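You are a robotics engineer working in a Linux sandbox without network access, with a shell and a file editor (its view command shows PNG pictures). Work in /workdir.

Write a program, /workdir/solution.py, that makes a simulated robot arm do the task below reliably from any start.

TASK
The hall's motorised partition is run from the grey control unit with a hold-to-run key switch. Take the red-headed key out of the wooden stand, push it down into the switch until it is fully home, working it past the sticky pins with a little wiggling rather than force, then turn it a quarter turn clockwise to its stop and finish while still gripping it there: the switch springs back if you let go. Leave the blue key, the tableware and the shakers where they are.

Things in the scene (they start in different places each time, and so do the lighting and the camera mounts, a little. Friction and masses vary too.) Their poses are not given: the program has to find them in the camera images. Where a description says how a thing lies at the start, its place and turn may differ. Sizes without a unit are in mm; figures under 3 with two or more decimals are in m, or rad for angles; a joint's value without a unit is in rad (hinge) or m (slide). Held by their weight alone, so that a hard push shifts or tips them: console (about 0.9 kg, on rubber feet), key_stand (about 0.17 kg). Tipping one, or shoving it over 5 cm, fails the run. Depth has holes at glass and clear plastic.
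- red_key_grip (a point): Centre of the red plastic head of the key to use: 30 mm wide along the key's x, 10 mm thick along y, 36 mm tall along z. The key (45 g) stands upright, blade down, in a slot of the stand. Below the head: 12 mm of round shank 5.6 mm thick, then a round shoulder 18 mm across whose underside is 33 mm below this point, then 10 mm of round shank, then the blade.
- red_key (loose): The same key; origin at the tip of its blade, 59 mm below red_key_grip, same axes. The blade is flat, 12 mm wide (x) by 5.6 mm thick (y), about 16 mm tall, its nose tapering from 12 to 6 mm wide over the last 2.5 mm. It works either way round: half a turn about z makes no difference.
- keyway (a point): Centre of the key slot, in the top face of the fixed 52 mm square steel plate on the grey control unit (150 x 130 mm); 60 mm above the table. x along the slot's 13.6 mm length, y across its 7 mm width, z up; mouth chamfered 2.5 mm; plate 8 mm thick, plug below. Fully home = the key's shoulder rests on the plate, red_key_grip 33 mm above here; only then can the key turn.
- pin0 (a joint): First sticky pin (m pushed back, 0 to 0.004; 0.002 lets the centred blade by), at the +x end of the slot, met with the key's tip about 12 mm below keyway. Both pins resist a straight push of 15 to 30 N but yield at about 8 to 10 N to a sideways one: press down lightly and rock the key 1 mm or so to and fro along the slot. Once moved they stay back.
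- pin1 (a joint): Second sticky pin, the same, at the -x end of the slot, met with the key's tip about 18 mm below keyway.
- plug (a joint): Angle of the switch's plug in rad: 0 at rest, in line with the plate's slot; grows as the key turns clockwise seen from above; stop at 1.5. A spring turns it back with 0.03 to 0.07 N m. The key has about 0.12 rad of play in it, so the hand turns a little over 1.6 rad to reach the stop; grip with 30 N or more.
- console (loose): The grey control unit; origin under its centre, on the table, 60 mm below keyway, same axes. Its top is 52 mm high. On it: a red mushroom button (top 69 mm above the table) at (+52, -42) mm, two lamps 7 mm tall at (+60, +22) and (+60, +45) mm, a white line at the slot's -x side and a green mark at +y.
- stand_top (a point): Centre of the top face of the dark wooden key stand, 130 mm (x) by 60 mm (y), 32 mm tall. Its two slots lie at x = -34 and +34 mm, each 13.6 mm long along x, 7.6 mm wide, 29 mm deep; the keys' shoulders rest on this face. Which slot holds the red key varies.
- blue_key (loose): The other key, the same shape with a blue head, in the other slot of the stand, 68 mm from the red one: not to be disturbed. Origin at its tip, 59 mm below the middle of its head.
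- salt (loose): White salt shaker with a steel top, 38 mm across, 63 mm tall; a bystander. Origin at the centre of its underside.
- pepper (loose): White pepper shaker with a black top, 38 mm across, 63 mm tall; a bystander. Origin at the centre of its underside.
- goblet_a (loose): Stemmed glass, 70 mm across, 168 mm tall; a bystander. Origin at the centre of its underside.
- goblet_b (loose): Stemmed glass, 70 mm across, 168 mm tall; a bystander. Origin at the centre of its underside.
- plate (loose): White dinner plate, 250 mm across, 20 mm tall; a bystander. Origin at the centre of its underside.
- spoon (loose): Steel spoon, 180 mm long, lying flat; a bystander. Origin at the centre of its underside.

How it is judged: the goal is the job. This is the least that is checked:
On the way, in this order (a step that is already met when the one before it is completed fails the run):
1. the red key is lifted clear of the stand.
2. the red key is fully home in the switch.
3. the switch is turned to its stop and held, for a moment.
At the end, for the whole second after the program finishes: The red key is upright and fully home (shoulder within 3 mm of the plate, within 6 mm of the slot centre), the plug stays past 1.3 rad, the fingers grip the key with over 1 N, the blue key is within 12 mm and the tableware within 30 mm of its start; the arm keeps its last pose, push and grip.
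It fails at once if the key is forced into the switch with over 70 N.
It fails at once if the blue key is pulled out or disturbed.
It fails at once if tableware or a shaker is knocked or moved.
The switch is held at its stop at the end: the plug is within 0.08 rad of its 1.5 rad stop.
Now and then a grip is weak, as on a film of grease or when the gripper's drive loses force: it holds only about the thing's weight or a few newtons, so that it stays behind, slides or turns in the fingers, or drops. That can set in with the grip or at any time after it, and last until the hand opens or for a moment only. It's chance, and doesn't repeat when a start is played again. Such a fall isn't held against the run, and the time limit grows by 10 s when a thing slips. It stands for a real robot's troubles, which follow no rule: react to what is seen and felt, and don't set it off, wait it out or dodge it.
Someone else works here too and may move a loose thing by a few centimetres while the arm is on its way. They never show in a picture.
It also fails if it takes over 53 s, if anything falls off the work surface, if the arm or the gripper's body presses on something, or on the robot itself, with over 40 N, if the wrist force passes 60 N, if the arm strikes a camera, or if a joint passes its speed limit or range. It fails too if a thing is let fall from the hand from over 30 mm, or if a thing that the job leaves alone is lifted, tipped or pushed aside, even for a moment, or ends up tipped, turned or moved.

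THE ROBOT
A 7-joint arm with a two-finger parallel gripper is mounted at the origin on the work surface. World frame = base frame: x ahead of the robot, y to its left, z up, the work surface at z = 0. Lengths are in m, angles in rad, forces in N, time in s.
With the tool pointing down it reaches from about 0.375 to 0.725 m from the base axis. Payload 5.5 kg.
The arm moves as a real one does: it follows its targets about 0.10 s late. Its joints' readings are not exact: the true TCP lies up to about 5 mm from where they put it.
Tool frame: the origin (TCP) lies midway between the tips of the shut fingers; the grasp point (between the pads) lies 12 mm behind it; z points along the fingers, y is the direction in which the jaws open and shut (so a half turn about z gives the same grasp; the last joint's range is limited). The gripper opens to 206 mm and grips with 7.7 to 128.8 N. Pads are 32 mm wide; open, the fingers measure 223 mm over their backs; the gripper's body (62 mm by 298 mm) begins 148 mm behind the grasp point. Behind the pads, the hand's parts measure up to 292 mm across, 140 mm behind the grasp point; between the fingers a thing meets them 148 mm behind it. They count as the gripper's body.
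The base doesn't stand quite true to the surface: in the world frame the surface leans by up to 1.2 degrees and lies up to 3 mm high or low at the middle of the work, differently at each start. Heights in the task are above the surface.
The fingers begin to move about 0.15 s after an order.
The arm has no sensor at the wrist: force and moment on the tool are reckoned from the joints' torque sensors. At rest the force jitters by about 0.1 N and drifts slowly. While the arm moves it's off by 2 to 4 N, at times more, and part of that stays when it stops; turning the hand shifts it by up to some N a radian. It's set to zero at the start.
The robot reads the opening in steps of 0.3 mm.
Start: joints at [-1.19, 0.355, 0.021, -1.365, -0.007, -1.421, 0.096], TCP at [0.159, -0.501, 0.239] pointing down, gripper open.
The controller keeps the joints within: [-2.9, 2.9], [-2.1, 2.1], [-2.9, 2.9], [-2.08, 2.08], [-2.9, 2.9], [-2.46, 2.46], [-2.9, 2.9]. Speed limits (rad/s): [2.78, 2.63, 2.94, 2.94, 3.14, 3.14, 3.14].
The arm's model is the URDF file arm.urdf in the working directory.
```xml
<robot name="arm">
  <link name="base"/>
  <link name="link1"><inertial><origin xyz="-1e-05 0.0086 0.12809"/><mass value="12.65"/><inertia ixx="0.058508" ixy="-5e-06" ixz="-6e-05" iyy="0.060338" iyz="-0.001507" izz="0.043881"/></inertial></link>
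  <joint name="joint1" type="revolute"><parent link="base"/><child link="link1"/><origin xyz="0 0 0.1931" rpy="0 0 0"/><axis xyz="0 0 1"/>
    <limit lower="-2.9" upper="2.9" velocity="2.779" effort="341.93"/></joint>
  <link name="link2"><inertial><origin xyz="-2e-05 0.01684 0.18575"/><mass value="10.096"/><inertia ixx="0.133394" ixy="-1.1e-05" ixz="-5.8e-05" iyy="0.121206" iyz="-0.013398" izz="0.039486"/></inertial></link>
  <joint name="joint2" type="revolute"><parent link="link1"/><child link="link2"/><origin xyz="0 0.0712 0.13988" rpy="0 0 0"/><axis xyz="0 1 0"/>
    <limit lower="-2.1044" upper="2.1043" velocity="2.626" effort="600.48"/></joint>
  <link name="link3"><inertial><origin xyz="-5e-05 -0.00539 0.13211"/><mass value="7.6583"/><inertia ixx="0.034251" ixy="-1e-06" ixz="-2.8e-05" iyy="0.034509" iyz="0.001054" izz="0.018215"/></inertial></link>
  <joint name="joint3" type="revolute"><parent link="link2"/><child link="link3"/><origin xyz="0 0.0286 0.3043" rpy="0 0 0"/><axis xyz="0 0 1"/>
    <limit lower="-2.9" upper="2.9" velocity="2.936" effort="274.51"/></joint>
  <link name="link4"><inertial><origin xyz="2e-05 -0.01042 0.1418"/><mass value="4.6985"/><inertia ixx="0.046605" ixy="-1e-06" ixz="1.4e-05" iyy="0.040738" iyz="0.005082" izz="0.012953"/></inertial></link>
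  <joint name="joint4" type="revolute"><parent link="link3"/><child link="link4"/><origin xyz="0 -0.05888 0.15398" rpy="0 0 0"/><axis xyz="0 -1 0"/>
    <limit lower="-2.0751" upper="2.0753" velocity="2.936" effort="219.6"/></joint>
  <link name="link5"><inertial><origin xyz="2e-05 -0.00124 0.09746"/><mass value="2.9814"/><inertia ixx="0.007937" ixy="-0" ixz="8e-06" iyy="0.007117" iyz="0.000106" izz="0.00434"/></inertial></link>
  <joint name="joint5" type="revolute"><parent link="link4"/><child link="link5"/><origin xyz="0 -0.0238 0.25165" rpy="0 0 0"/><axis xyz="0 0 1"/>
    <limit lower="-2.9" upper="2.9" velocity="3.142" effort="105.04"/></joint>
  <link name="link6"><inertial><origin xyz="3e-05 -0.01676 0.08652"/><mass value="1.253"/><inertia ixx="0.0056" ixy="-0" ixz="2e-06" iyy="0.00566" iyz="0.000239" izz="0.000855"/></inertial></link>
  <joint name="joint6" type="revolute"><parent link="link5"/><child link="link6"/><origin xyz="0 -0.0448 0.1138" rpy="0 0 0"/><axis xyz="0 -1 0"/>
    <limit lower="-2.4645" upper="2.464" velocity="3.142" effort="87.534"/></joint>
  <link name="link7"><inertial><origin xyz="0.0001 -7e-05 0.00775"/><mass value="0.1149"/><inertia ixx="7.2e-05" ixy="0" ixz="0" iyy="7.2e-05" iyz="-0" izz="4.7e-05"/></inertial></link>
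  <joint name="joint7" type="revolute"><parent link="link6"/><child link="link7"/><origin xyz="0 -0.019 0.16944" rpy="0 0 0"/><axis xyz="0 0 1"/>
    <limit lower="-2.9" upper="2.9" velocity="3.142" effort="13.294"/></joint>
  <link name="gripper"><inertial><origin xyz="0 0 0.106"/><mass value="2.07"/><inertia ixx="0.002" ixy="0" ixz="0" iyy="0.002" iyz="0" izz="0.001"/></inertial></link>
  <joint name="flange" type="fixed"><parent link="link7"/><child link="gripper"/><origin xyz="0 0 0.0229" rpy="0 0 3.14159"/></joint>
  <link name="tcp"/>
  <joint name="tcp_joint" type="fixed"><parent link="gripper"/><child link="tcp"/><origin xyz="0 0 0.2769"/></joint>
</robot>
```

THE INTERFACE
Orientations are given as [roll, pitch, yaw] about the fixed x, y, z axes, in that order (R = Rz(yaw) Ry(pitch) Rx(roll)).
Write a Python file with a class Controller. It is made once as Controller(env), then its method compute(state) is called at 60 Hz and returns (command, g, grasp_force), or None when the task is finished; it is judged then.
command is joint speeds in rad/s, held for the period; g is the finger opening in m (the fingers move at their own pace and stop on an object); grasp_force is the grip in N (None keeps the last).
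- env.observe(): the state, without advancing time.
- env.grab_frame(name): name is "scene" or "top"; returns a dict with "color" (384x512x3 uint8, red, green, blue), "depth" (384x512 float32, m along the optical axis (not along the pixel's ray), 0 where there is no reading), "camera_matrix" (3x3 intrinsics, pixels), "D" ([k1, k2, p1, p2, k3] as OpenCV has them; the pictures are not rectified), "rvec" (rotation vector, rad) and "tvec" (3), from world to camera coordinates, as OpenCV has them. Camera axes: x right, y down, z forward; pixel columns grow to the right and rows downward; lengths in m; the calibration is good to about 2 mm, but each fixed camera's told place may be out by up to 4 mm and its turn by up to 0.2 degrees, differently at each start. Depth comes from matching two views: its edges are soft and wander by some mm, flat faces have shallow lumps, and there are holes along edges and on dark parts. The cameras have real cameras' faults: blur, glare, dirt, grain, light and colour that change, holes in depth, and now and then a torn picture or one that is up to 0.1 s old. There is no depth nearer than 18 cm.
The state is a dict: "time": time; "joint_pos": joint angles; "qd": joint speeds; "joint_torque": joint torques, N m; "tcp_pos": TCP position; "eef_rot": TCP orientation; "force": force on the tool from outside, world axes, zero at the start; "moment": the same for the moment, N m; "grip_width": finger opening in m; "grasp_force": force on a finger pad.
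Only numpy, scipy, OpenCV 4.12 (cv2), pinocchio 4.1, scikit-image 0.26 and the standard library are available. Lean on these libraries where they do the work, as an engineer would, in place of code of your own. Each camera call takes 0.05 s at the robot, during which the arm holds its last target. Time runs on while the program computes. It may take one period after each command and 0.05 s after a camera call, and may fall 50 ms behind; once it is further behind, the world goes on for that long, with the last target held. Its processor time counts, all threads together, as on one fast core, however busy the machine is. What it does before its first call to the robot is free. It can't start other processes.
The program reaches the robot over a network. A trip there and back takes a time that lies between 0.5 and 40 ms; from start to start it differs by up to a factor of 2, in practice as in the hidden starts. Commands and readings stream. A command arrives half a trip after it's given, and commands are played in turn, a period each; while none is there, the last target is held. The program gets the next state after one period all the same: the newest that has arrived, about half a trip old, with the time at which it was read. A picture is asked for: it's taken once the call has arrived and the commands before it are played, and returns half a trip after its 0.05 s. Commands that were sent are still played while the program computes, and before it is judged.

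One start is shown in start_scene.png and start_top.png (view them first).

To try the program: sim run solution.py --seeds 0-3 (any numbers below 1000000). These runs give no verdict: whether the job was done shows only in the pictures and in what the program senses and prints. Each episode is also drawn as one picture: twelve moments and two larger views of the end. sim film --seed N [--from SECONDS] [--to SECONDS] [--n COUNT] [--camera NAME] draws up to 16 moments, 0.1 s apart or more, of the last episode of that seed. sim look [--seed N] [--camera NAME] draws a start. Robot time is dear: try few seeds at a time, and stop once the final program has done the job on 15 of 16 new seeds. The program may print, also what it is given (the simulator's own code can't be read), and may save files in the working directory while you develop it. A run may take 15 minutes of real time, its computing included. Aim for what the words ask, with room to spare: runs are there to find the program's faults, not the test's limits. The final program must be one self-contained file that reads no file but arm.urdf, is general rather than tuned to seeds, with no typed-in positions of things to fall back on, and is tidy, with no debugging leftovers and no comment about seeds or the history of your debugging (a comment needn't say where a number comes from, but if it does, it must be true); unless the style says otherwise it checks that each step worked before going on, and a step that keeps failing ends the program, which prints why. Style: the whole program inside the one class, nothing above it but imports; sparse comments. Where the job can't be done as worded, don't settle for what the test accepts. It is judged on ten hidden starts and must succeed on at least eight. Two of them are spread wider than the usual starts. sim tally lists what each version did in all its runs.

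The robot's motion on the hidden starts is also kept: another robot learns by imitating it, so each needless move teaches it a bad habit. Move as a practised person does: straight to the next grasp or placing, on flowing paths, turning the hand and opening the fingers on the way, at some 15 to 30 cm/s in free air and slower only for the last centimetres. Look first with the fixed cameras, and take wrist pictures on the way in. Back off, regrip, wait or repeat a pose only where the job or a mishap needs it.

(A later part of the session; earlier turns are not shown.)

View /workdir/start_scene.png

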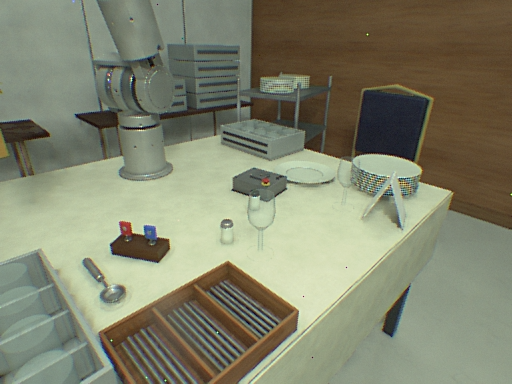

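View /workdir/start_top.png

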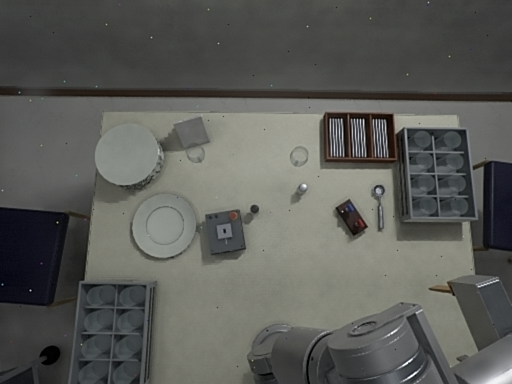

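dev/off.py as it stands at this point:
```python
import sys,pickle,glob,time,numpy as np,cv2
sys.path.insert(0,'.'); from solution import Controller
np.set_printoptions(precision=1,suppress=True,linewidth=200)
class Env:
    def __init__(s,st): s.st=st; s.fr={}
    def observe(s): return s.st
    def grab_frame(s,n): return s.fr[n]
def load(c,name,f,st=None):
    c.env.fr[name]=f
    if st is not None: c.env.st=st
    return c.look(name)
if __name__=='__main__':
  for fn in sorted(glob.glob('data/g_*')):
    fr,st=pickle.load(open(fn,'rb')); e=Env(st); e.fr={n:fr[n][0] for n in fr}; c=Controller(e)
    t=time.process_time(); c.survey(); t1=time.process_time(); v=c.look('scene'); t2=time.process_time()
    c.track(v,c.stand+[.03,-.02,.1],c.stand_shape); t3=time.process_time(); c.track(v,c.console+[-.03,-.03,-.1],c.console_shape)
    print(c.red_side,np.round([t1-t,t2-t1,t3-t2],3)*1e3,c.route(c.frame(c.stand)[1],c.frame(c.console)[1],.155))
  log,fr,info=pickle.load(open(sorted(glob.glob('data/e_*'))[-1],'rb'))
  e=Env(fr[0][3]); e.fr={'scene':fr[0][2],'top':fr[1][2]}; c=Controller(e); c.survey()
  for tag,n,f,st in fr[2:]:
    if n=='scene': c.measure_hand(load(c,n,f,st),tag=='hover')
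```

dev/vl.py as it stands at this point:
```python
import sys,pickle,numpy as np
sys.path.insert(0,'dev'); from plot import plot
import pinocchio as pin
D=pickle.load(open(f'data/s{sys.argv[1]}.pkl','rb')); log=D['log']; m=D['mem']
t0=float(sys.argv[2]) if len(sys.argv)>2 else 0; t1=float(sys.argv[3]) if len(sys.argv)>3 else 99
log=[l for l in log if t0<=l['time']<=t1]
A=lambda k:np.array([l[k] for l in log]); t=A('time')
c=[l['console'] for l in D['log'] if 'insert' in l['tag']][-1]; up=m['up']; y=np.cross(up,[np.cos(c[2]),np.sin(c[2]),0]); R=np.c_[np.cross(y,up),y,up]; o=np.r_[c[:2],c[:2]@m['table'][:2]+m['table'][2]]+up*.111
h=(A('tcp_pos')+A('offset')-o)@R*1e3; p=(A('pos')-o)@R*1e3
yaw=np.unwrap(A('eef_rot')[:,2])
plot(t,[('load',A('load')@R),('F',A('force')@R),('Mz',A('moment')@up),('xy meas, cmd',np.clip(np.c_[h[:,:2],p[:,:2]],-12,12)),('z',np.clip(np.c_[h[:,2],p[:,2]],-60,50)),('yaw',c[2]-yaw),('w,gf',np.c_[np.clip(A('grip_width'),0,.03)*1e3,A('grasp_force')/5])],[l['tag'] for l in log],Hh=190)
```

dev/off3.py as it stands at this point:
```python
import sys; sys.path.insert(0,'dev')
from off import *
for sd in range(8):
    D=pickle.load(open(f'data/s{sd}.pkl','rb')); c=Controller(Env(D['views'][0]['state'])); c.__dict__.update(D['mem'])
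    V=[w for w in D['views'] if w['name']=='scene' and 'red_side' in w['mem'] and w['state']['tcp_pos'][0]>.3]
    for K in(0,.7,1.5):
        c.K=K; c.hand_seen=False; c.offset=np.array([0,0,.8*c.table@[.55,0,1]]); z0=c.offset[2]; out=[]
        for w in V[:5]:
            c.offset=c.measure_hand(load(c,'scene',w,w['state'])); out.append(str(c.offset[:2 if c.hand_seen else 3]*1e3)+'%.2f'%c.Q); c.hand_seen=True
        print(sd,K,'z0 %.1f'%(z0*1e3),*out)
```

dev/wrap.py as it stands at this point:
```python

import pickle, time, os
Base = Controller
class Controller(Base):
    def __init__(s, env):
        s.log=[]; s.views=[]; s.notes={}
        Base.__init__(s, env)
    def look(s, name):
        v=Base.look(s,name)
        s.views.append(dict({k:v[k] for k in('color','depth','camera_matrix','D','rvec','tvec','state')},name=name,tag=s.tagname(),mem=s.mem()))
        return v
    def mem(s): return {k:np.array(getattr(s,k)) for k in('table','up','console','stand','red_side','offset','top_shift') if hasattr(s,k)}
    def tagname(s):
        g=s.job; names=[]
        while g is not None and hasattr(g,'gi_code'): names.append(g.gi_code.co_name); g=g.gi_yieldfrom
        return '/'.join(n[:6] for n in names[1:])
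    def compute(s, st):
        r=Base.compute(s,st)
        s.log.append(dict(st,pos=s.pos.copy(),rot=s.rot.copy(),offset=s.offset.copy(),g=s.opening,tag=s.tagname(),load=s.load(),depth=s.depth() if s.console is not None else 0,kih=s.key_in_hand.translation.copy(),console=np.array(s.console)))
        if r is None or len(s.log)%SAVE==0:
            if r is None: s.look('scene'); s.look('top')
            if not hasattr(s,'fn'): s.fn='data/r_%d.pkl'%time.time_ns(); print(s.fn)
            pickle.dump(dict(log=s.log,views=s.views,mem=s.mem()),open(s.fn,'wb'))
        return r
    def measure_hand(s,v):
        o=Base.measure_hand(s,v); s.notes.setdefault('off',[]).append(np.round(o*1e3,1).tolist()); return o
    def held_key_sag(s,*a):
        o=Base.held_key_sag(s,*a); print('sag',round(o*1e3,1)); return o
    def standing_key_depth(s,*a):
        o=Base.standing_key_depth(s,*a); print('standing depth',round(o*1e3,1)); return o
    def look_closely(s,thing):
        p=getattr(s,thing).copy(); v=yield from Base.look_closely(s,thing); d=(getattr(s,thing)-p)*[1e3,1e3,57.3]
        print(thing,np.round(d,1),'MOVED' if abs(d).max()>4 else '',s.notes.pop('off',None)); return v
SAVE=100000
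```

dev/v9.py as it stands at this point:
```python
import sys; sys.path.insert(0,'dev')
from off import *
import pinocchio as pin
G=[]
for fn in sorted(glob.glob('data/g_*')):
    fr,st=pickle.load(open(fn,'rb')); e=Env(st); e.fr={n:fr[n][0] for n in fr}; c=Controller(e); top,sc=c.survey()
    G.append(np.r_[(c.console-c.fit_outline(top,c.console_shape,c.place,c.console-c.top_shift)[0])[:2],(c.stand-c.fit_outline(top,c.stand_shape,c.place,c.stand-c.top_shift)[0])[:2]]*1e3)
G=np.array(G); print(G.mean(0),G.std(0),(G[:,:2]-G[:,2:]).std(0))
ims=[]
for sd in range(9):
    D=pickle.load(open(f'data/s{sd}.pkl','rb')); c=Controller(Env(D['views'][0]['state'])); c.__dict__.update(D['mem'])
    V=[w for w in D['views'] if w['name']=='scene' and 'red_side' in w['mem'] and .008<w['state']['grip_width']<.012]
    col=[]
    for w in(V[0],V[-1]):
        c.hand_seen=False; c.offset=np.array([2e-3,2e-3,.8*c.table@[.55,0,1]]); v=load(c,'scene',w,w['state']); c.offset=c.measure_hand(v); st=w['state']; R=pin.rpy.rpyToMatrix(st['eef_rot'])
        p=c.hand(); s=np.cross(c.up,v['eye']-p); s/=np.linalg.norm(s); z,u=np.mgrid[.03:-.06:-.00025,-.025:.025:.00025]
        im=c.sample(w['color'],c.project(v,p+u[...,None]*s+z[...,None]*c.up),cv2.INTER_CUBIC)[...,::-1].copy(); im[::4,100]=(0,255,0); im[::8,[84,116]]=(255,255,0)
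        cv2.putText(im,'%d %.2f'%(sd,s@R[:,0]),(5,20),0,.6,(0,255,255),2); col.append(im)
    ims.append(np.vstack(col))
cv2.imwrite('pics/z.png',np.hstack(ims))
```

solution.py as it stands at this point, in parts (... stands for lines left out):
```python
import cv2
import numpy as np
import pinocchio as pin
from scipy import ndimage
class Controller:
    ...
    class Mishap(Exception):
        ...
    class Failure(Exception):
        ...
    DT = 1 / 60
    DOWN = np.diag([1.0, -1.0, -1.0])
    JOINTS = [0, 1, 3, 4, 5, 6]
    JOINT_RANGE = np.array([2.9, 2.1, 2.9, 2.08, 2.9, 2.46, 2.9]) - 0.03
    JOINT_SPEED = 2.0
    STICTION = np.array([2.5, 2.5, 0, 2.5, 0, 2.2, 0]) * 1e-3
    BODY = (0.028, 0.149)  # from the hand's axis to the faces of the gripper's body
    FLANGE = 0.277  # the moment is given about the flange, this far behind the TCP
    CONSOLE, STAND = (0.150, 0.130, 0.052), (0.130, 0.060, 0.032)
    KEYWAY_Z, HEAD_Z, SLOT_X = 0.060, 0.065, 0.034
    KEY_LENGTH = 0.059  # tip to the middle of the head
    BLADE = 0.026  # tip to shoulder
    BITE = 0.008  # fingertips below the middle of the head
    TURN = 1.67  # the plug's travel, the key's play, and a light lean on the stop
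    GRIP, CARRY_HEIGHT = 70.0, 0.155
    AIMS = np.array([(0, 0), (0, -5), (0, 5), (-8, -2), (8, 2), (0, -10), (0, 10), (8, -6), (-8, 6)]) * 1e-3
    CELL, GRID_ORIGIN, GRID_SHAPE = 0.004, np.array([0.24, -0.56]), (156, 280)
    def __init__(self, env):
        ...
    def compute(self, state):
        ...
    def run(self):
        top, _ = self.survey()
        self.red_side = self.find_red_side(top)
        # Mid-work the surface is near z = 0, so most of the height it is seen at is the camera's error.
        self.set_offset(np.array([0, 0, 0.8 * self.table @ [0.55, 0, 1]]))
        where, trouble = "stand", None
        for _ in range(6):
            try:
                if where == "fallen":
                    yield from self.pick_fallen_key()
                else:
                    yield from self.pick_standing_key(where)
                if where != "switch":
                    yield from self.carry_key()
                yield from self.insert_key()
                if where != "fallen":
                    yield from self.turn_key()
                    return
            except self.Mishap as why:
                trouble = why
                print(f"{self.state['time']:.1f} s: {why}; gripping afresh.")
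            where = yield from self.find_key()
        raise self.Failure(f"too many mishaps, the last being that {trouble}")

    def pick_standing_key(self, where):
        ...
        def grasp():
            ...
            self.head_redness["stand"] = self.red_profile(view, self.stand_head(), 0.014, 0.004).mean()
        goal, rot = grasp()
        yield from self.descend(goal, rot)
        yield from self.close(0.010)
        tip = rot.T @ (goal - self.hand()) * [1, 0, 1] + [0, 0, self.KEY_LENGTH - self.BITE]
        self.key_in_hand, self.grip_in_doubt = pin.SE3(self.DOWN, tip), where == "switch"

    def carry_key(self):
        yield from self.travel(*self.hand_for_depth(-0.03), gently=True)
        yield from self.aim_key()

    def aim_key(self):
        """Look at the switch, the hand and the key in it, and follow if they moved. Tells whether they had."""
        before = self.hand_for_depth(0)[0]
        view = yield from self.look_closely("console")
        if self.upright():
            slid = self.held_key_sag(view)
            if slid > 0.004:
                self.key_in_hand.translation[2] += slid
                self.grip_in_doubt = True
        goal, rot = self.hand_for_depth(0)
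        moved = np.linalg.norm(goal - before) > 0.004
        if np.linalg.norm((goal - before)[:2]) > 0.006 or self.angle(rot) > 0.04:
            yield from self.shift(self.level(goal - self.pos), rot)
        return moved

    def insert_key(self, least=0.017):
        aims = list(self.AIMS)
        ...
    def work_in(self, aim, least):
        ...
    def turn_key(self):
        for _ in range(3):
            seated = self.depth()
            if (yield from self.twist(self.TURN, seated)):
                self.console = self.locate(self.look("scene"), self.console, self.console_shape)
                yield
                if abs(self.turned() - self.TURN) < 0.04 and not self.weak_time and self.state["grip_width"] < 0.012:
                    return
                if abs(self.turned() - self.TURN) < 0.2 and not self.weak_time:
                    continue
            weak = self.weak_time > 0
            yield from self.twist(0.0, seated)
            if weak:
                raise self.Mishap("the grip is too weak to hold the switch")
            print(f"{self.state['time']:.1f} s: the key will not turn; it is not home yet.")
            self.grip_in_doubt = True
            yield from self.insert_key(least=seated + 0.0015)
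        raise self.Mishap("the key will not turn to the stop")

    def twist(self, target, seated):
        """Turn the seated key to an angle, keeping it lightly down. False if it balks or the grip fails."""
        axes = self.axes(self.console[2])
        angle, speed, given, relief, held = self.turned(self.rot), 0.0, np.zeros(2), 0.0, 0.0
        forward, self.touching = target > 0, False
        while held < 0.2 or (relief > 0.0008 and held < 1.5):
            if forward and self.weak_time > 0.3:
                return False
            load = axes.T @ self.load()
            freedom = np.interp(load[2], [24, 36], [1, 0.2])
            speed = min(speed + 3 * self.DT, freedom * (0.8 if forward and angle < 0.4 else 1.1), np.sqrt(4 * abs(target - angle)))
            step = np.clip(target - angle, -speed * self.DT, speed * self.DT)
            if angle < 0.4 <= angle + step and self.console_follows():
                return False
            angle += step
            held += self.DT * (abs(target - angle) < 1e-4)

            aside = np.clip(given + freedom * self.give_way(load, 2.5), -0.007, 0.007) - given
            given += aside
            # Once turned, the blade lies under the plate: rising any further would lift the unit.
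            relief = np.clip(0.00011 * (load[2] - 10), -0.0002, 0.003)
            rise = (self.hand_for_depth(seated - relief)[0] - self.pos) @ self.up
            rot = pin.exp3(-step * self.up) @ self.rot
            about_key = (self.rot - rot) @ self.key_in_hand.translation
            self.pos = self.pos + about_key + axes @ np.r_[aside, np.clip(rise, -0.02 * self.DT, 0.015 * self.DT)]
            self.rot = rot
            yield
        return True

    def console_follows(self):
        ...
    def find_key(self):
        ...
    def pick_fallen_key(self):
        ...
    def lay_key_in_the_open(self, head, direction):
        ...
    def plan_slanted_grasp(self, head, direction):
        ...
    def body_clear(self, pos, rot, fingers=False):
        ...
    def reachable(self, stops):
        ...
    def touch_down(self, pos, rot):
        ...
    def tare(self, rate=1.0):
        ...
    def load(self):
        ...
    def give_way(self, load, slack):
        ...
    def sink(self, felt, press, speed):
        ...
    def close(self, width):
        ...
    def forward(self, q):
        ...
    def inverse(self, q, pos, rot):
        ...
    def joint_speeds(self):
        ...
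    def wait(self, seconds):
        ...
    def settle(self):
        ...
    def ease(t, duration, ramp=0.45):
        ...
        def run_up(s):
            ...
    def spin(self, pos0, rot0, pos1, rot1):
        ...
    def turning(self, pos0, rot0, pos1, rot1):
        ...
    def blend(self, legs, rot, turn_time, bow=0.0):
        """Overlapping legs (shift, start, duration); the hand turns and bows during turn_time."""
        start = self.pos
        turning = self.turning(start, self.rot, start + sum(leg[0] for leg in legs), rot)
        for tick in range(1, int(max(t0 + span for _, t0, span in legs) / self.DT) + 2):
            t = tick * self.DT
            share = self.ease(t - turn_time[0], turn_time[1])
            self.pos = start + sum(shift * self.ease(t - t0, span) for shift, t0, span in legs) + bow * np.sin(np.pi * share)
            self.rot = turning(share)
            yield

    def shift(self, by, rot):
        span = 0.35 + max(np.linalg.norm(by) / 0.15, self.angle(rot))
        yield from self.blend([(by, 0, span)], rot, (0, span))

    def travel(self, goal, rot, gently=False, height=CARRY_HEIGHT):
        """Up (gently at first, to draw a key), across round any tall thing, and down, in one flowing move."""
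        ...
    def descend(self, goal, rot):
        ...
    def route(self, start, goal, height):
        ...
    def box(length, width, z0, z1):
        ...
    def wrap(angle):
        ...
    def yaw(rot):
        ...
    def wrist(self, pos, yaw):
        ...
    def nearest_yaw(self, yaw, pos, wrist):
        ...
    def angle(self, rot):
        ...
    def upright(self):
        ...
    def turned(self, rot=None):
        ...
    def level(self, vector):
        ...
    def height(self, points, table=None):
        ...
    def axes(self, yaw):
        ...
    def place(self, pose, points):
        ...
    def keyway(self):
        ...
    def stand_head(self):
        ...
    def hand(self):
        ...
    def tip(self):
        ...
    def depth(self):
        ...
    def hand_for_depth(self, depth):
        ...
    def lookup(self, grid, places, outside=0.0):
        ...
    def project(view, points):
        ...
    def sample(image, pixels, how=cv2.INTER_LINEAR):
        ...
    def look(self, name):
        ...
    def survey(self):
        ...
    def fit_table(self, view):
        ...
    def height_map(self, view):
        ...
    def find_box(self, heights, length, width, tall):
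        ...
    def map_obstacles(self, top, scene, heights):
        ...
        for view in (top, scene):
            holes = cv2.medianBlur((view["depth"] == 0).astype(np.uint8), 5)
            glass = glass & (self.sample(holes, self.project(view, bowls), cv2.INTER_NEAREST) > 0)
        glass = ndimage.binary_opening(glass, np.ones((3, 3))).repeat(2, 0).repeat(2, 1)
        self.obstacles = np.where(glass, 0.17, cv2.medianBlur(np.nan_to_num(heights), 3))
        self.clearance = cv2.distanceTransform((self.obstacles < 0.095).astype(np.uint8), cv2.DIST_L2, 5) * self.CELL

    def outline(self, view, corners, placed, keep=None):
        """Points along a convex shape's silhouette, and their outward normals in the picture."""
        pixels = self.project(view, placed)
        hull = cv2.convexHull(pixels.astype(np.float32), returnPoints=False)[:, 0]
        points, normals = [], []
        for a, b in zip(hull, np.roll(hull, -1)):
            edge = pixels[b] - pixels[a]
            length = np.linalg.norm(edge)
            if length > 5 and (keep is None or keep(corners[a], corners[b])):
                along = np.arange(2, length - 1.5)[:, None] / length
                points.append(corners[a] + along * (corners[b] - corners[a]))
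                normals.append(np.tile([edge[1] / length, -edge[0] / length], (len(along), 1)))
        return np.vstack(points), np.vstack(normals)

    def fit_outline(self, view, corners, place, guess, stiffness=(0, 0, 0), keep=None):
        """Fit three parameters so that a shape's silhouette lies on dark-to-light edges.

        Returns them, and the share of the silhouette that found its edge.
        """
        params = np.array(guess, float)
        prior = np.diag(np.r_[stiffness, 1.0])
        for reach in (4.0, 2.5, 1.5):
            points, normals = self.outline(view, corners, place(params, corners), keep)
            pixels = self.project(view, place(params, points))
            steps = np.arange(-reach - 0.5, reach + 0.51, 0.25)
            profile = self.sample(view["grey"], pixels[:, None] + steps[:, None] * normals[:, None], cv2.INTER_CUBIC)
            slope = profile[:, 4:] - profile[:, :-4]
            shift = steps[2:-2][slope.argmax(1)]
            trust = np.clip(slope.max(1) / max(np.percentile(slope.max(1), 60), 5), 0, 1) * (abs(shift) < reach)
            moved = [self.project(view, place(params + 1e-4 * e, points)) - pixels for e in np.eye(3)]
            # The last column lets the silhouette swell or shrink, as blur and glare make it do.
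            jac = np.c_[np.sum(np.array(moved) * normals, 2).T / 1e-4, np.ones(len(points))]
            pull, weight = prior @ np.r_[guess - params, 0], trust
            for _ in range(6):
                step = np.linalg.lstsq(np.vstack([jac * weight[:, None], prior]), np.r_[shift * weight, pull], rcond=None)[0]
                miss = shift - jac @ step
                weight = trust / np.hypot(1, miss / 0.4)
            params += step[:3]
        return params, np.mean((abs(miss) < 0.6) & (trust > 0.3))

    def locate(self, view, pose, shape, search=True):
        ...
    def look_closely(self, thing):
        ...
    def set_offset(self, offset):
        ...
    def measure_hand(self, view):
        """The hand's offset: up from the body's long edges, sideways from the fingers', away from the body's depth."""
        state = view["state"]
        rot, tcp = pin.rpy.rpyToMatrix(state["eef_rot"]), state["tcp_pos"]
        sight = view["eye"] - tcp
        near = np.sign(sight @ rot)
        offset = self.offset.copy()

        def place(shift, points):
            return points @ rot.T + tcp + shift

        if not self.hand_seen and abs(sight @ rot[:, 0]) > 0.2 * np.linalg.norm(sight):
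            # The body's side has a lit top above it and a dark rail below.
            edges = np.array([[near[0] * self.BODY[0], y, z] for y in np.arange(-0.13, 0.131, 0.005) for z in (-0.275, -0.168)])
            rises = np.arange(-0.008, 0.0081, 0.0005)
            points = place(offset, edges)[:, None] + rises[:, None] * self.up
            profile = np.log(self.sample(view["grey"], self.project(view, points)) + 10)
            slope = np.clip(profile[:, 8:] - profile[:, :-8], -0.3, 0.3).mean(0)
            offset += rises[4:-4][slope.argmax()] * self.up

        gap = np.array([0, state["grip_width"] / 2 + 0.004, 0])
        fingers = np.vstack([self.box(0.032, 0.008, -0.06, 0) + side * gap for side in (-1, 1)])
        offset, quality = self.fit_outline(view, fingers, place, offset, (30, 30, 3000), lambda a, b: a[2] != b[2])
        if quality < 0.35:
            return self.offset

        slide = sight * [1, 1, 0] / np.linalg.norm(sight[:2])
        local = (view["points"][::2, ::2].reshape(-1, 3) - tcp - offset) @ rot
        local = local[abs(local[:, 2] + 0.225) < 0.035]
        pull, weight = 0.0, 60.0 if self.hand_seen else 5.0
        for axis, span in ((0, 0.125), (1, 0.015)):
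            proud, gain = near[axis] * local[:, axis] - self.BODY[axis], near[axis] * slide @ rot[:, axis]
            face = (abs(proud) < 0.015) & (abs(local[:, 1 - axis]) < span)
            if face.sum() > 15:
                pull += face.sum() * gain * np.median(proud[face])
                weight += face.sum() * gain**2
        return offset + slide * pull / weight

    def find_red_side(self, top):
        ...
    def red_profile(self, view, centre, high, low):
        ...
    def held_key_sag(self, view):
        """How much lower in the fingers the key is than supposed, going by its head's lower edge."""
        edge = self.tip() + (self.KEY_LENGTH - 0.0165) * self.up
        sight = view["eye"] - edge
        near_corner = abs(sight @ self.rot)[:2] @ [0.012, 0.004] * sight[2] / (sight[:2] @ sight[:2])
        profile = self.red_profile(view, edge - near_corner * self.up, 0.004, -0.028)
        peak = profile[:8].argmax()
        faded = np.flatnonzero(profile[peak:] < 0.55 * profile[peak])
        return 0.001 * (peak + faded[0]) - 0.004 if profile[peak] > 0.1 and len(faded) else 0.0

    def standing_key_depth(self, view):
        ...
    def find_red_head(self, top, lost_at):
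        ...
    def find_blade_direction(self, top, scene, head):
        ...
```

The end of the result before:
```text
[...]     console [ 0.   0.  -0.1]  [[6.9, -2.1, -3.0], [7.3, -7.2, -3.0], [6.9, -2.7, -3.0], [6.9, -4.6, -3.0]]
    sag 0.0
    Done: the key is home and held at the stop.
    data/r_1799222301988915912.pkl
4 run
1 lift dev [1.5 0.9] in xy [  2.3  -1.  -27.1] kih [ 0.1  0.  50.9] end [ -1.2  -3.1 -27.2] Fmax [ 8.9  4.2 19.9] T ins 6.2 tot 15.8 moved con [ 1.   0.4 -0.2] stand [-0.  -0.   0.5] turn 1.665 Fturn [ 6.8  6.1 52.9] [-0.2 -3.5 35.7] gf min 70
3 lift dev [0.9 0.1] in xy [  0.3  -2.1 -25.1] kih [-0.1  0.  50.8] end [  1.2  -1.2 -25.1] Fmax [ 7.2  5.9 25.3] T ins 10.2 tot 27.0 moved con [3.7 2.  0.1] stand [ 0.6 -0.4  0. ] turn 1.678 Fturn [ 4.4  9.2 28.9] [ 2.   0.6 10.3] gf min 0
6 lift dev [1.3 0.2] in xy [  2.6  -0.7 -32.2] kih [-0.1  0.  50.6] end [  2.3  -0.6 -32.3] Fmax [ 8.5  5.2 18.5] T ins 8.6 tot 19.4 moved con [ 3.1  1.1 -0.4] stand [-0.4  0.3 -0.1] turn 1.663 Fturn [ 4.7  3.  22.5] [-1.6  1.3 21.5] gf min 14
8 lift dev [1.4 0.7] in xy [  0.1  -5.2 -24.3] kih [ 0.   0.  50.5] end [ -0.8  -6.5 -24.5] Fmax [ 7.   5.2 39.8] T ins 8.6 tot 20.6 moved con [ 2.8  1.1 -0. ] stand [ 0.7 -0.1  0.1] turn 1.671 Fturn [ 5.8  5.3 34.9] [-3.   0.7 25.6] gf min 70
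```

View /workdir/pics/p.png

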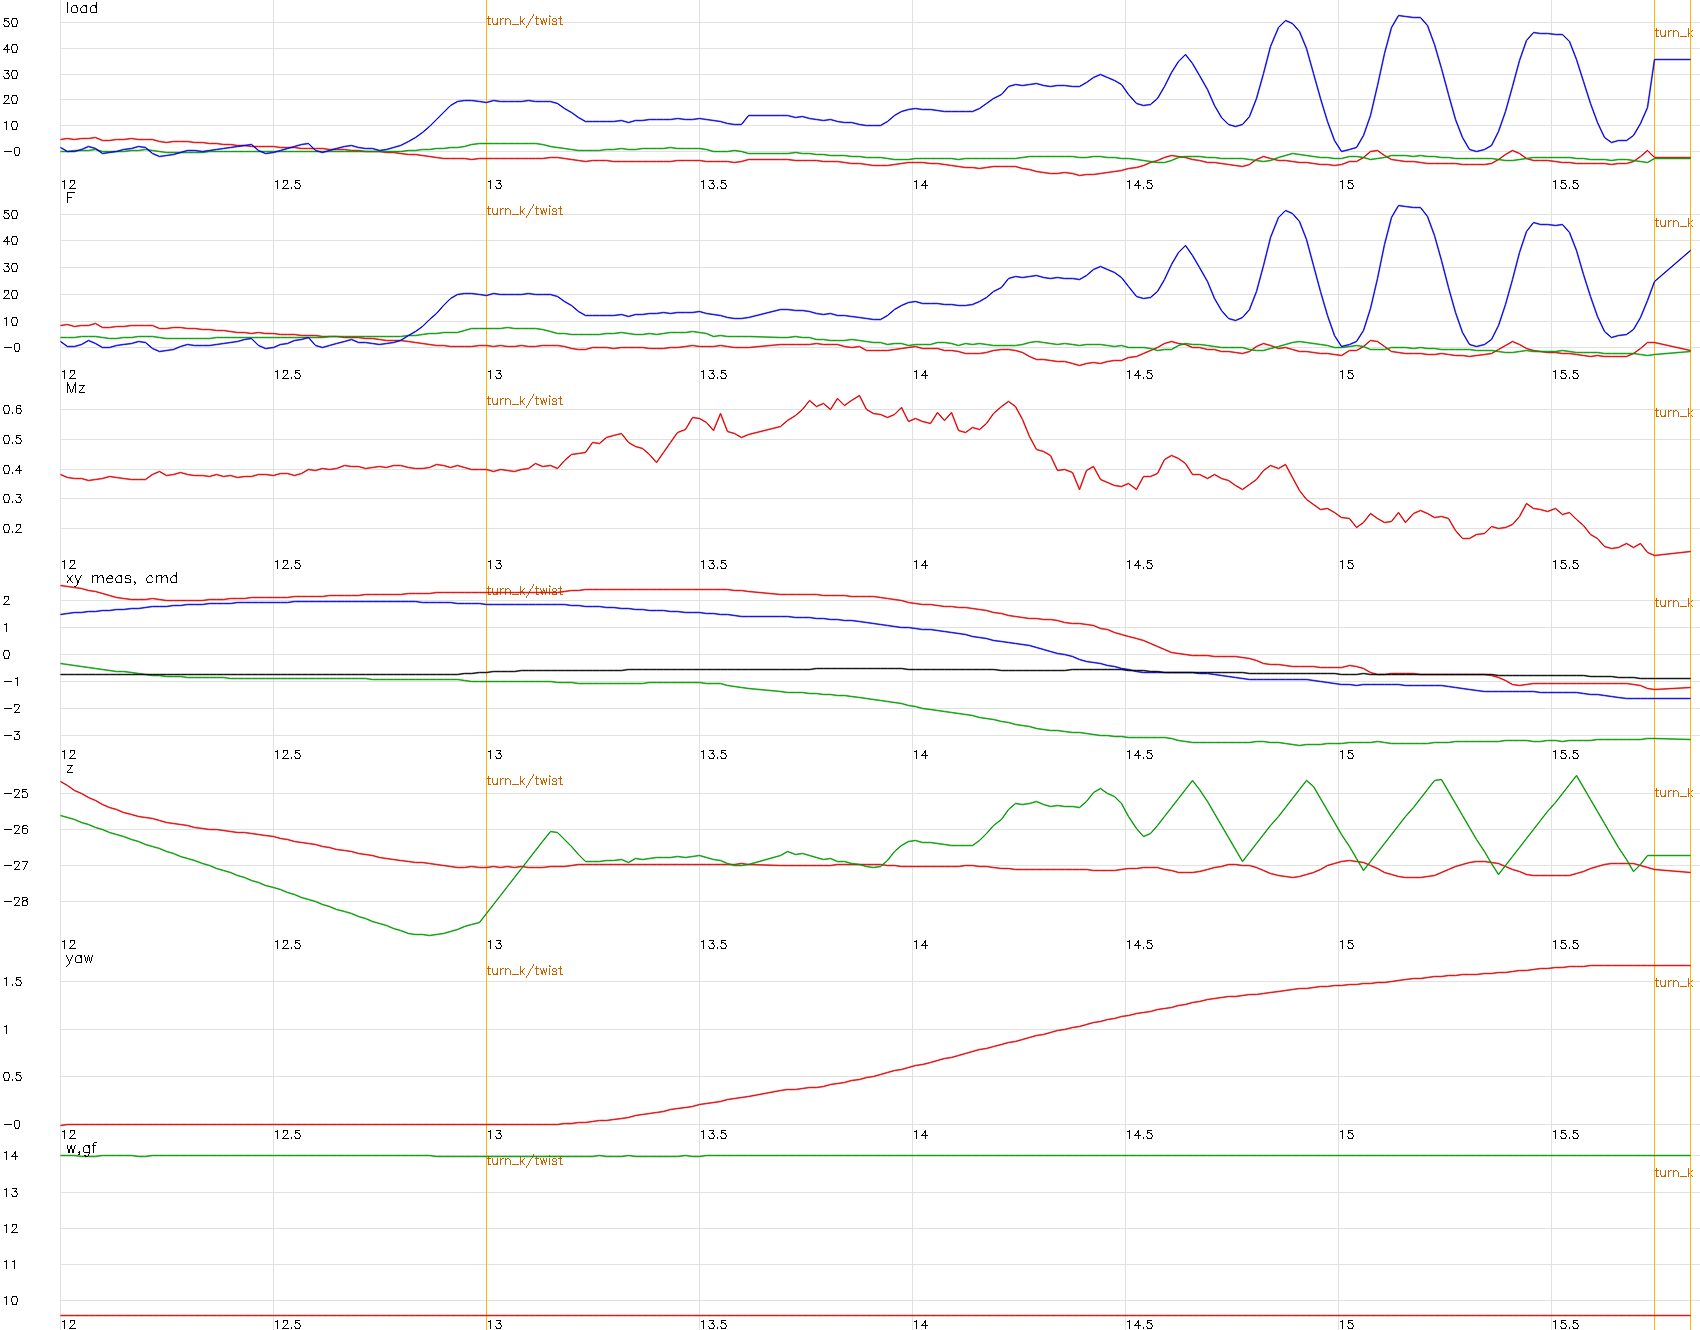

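```bash
cd /workdir; python - <<'E'
exec(open('dev/ed.py').read())
rep("relief = np.clip(0.00011 * (load[2] - 10), -0.0002, 0.003)","relief += (np.clip(0.00011 * (load[2] - 10), -0.0002, 0.003) - relief) * self.DT / 0.5")
rep("np.clip(rise, -0.02 * self.DT, 0.015 * self.DT)","min(rise, 0.015 * self.DT)")
rep("(relief > 0.0008 and held < 1.5)","(relief > 0.001 and held < 1)")
rep('''        offset, quality = self.fit_outline(view, fingers, place, offset, (30, 30, 3000), lambda a, b: a[2] != b[2])
        if quality < 0.35:
            return self.offset

        slide = sight * [1, 1, 0] / np.linalg.norm(sight[:2])
''','''        slide = sight * [1, 1, 0] / np.linalg.norm(sight[:2])
        aside = np.cross(self.up, slide)
        found, quality = self.fit_outline(view, fingers, lambda p, points: place(offset + p[0] * aside, points), [0.0], upright_edges=True)
        if quality > 0.35:
            offset += found[0] * aside

''')
rep("def outline(self, view, corners, placed, keep=None)","def outline(self, view, corners, placed, upright_edges=False)")
rep("(keep is None or keep(corners[a], corners[b]))","not (upright_edges and corners[a, 2] == corners[b, 2])")
rep('''guess, stiffness=(0, 0, 0), keep=None):
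        """Fit three parameters so that a shape's silhouette lies''','''guess, upright_edges=False):
        """Fit the parameters of place() so that a shape's silhouette lies''')
rep("        prior = np.diag(np.r_[stiffness, 1.0])\n","")
rep("place(params, corners), keep)","place(params, corners), upright_edges)")
rep("for e in np.eye(3)]\n            # The last","for e in np.eye(len(params))]\n            # The last")
rep("            pull, weight = prior @ np.r_[guess - params, 0], trust\n","            weight = trust\n")
rep("np.linalg.lstsq(np.vstack([jac * weight[:, None], prior]), np.r_[shift * weight, pull], rcond=None)","np.linalg.lstsq(jac * weight[:, None], shift * weight, rcond=None)")
rep("params += step[:3]","params += step[:-1]")
rep('''            yield from self.insert_key(least''','''            yield from self.insert_key(least''')
rep("peak = profile[:8].argmax()","peak = profile[:6].argmax()")
save()
E
cat > dev/off3.py <<'E'
import sys; sys.path.insert(0,'dev')
from off import *
for sd in sys.argv[1:]:
    D=pickle.load(open(f'data/s{sd}.pkl','rb')); c=Controller(Env(D['views'][0]['state'])); c.__dict__.update(D['mem'])
    V=[w for w in D['views'] if w['name']=='scene' and 'red_side' in w['mem'] and w['state']['tcp_pos'][0]>.3]
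    c.hand_seen=False; c.offset=np.array([0,0,.8*c.table@[.55,0,1]]); out=[]; con=[]
    for w in V:
        v=load(c,'scene',w,w['state']); o=c.measure_hand(v); out.append(str(o[:2 if c.hand_seen else 3]*1e3))
        con.append('%.0f:'%w['state']['time']+str((c.locate(v,V[0]['mem']['console'],c.console_shape)-V[0]['mem']['console'])[:2]*1e3))
        if not c.hand_seen: c.offset=o; c.hand_seen=True
    print(sd,*out); print('     ',*con)
E
python dev/off3.py 1 3 6 8 5; python dev/vl.py 3 3 20
```

View /workdir/pics/p.png

```text
1 [ 5.4  0.5 -2.2] [2.4 0.6] [2.5 0.6] [3.7 0.5] [ 4.4 -0.2] [ 4.3 -0.4]
      3:[0.1 0. ] 7:[-0.1  0. ] 7:[-0.1  0.1] 14:[0.6 0.4] 16:[0.9 0.5] 16:[0.9 0.5]
3 [2.1 3.3 0.4] [1.8 3.3] [2.3 3.2] [1.9 3.3] [2.5 3.1] [-0.6 -0.3] [-0.7 -0.6] [0.8 2.2] [1.  2.5] [1.  2.7]
      3:[0.1 0.3] 6:[-0.1  0.1] 6:[0.  0.1] 10:[ 0.  -0.1] 10:[0.2 0.2] 14:[0.2 0.1] 14:[0.1 0.1] 25:[3.4 2.5] 27:[3.6 2.1] 27:[3.7 2.1]
6 [4.2 2.  1.6] [1.5 2.2] [3.  1.7] [2.  1.5] [2.1 1.3]
      3:[-0.5  0.4] 7:[-0.9  0.2] 16:[2.2 1.4] 19:[2.4 1.1] 20:[2.3 1.3]
8 [ 8.5  1.9 -3. ] [ 4.6 -4.5] [ 3.9 -3.2] [ 4.3 -4.3] [ 3.9 -3.4] [ 4.2 -4.6] [ 4.2 -4.7] [ 4.1 -4.7] [ 4.2 -4.4] [ 8.1 -0. ] [11.6  1.2] [11.8  1.2]
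      3:[-0.1 -0.6] 8:[-0.6 -0.3] 8:[-0.5 -0.4] 8:[-0.4 -0.1] 8:[-0.4 -0.3] 12:[-0.4 -0.2] 12:[-0.3 -0.2] 12:[-0.6 -0.4] 12:[-0.3 -0.3] 17:[1.9 0.7] 21:[2.1 0.8] 21:[2.4 0.9]
5 [4.8 1.2 1.5] [2.2 0.8] [2.1 0.7] [2.7 0.4] [2.8 0.4]
      3:[-0.2  0. ] 8:[-0.1 -0. ] 14:[2.8 0.3] 16:[2.8 0.2] 16:[2.9 0.2]
```

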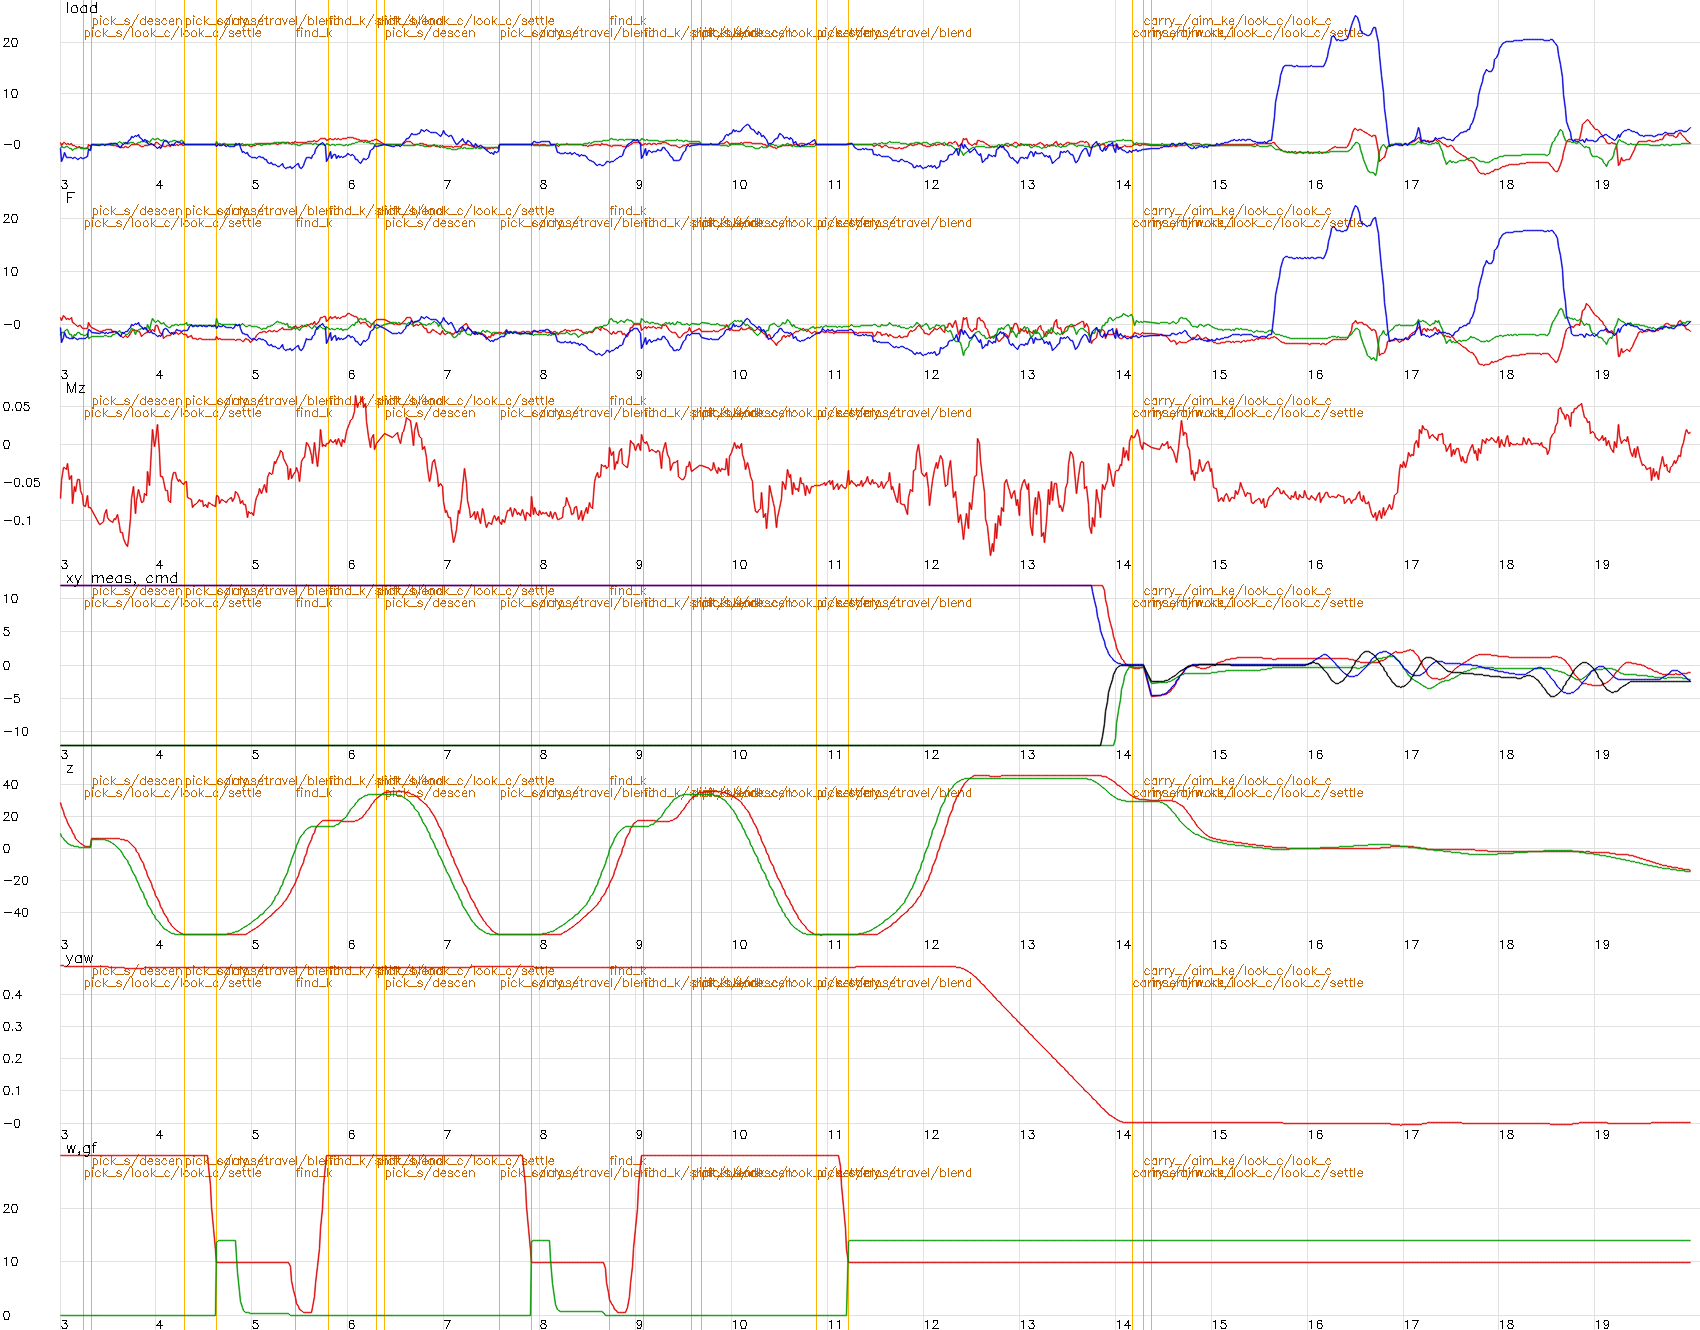

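```bash
cd /workdir; python - <<'E'
exec(open('dev/ed.py').read())
rep('''        found, quality = self.fit_outline(view, fingers, lambda p, points: place(offset + p[0] * aside, points), [0.0], upright_edges=True)
''','''        orange_dark = dict(view, grey=view["grey"] - view["soft"][..., 0] + view["soft"][..., 2])
        found, quality = self.fit_outline(orange_dark, fingers, lambda p, points: place(offset + p[0] * aside, points), [0.0], True)
''')
rep('''                self.grip_in_doubt = True
        goal, rot = self.hand_for_depth(0)
''','''                self.grip_in_doubt = True
            # The key can only be off centre along the jaws' faces; the rest is the hand's error.
            aside, stray = self.held_key_stray(view)
            lean = aside @ self.rot[:, 0]
            stray /= 0.7 + 2 * lean**2
            self.key_in_hand.translation[0] += 2 * lean * stray
            self.set_offset(self.offset + 0.6 * stray * aside)
        goal, rot = self.hand_for_depth(0)
''')
rep('''    def standing_key_depth''','''    def held_key_stray(self, view):
        """The direction across the view, and how far along it the key's shaft is from where supposed."""
        aside = np.cross(self.up, view["eye"] - self.tip())
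        aside /= np.linalg.norm(aside)
        across = np.arange(-0.020, 0.0201, 0.0005)
        points = self.tip() + np.arange(0.002, 0.036, 0.002)[:, None, None] * self.up + across[:, None] * aside
        strip = np.log(self.sample(view["soft"], self.project(view, points)) + 20)
        contrast = abs(strip - np.median(strip, 1, keepdims=True)).mean(2)
        score = ndimage.gaussian_filter1d(np.minimum(contrast, 0.4).mean(0), 4)
        near = abs(across) < 0.009
        peak = score[near].max()
        if peak < 0.03 + 1.5 * score[~near].mean():
            return aside, 0.0
        return aside, np.average(across[near], weights=np.maximum(score[near] - 0.6 * peak, 0))

    def standing_key_depth''')
rep('''        yield from self.travel(*self.hand_for_depth(-0.03), gently=True)
        yield from self.aim_key()
''','''        start = self.pos
        for _ in self.travel(*self.hand_for_depth(-0.03), gently=True):
            if in_stand and self.weak_time > 0.05 and (self.pos - start) @ self.up < 0.014:
                break
            yield
        else:
            yield from self.aim_key()
            return
        print(f"{self.state['time']:.1f} s: the grip failed with the key still in the stand; closing again.")
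        self.holding, self.grip_in_doubt, self.opening = False, False, 0.025
        yield from self.wait(0.2)
        yield from self.shift(start - self.pos, self.rot)
        yield from self.close(0.010)
        yield from self.carry_key(in_stand=regrips_left - 1)
'''.replace("in_stand and","regrips_left and").replace("in_stand=",""))
rep("def carry_key(self):","def carry_key(self, regrips_left):")
rep("yield from self.carry_key()\n",'yield from self.carry_key(regrips_left=2 if where == "stand" else 0)\n')
save()
s=open('/workdir/dev/wrap.py').read()
s=s.replace("    def standing_key_depth","""    def held_key_stray(s,*a):
        o=Base.held_key_stray(s,*a); print('stray',round(o[1]*1e3,1)); return o
    def standing_key_depth""")
open('/workdir/dev/wrap.py','w').write(s)
s=open('/workdir/dev/v9.py').read()
s=s[:s.index('G=[]')]+s[s.index('ims=[]'):]
s=s.replace("for w in(V[0],V[-1]):","for w in(V[0],):").replace("        cv2.putText","        c.rot=R; c.key_in_hand=pin.SE3(c.DOWN,np.array([0,0,.051])); d=c.held_key_stray(v)[1]; im[::2,100+int(round(d*4000))]=(0,0,255); print(sd,c.offset*1e3,d*1e3)\n        cv2.putText")
open('/workdir/dev/v9.py','w').write(s)
E
python dev/v9.py; python dev/off3.py 3 8 | grep -v :
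```

View /workdir/pics/z.png

```text
0 [1.4 0.7 6.8] 0.8217753013542755
1 [ 1.4  1.2 -2.2] -3.035597868543712
2 [3.1 0.9 1.4] 0.0
3 [-0.3 -1.5 -2.3] 3.5836761085277002
4 [1.7 0.4 4.6] -0.2293627980262823
5 [1.9 0.6 1.4] 0.0
6 [1.2 2.7 2.6] -0.2282674004354209
7 [5.1 0.3 2.3] -0.4215556773565769
8 [ 5.6 -5.2 -3.5] 5.408835776245797
3 [2.3 3.9 0.4] [2.1 3.8] [2.6 3.9] [2.1 3.8] [2.8 3.8] [-0.8 -1. ] [-0.8 -1.1] [0.9 2.5] [0.8 2.5] [0.7 2.6]
8 [ 8.5  2.  -3. ] [ 4.8 -4. ] [ 4.4 -2.2] [7.  0.8] [ 5.5 -0.9] [6.6 0.6] [6.7 0.2] [6.7 0.3] [6.7 0.7] [ 8.  -0.1] [ 7.2 -0.2] [ 7.4 -0.3]
```

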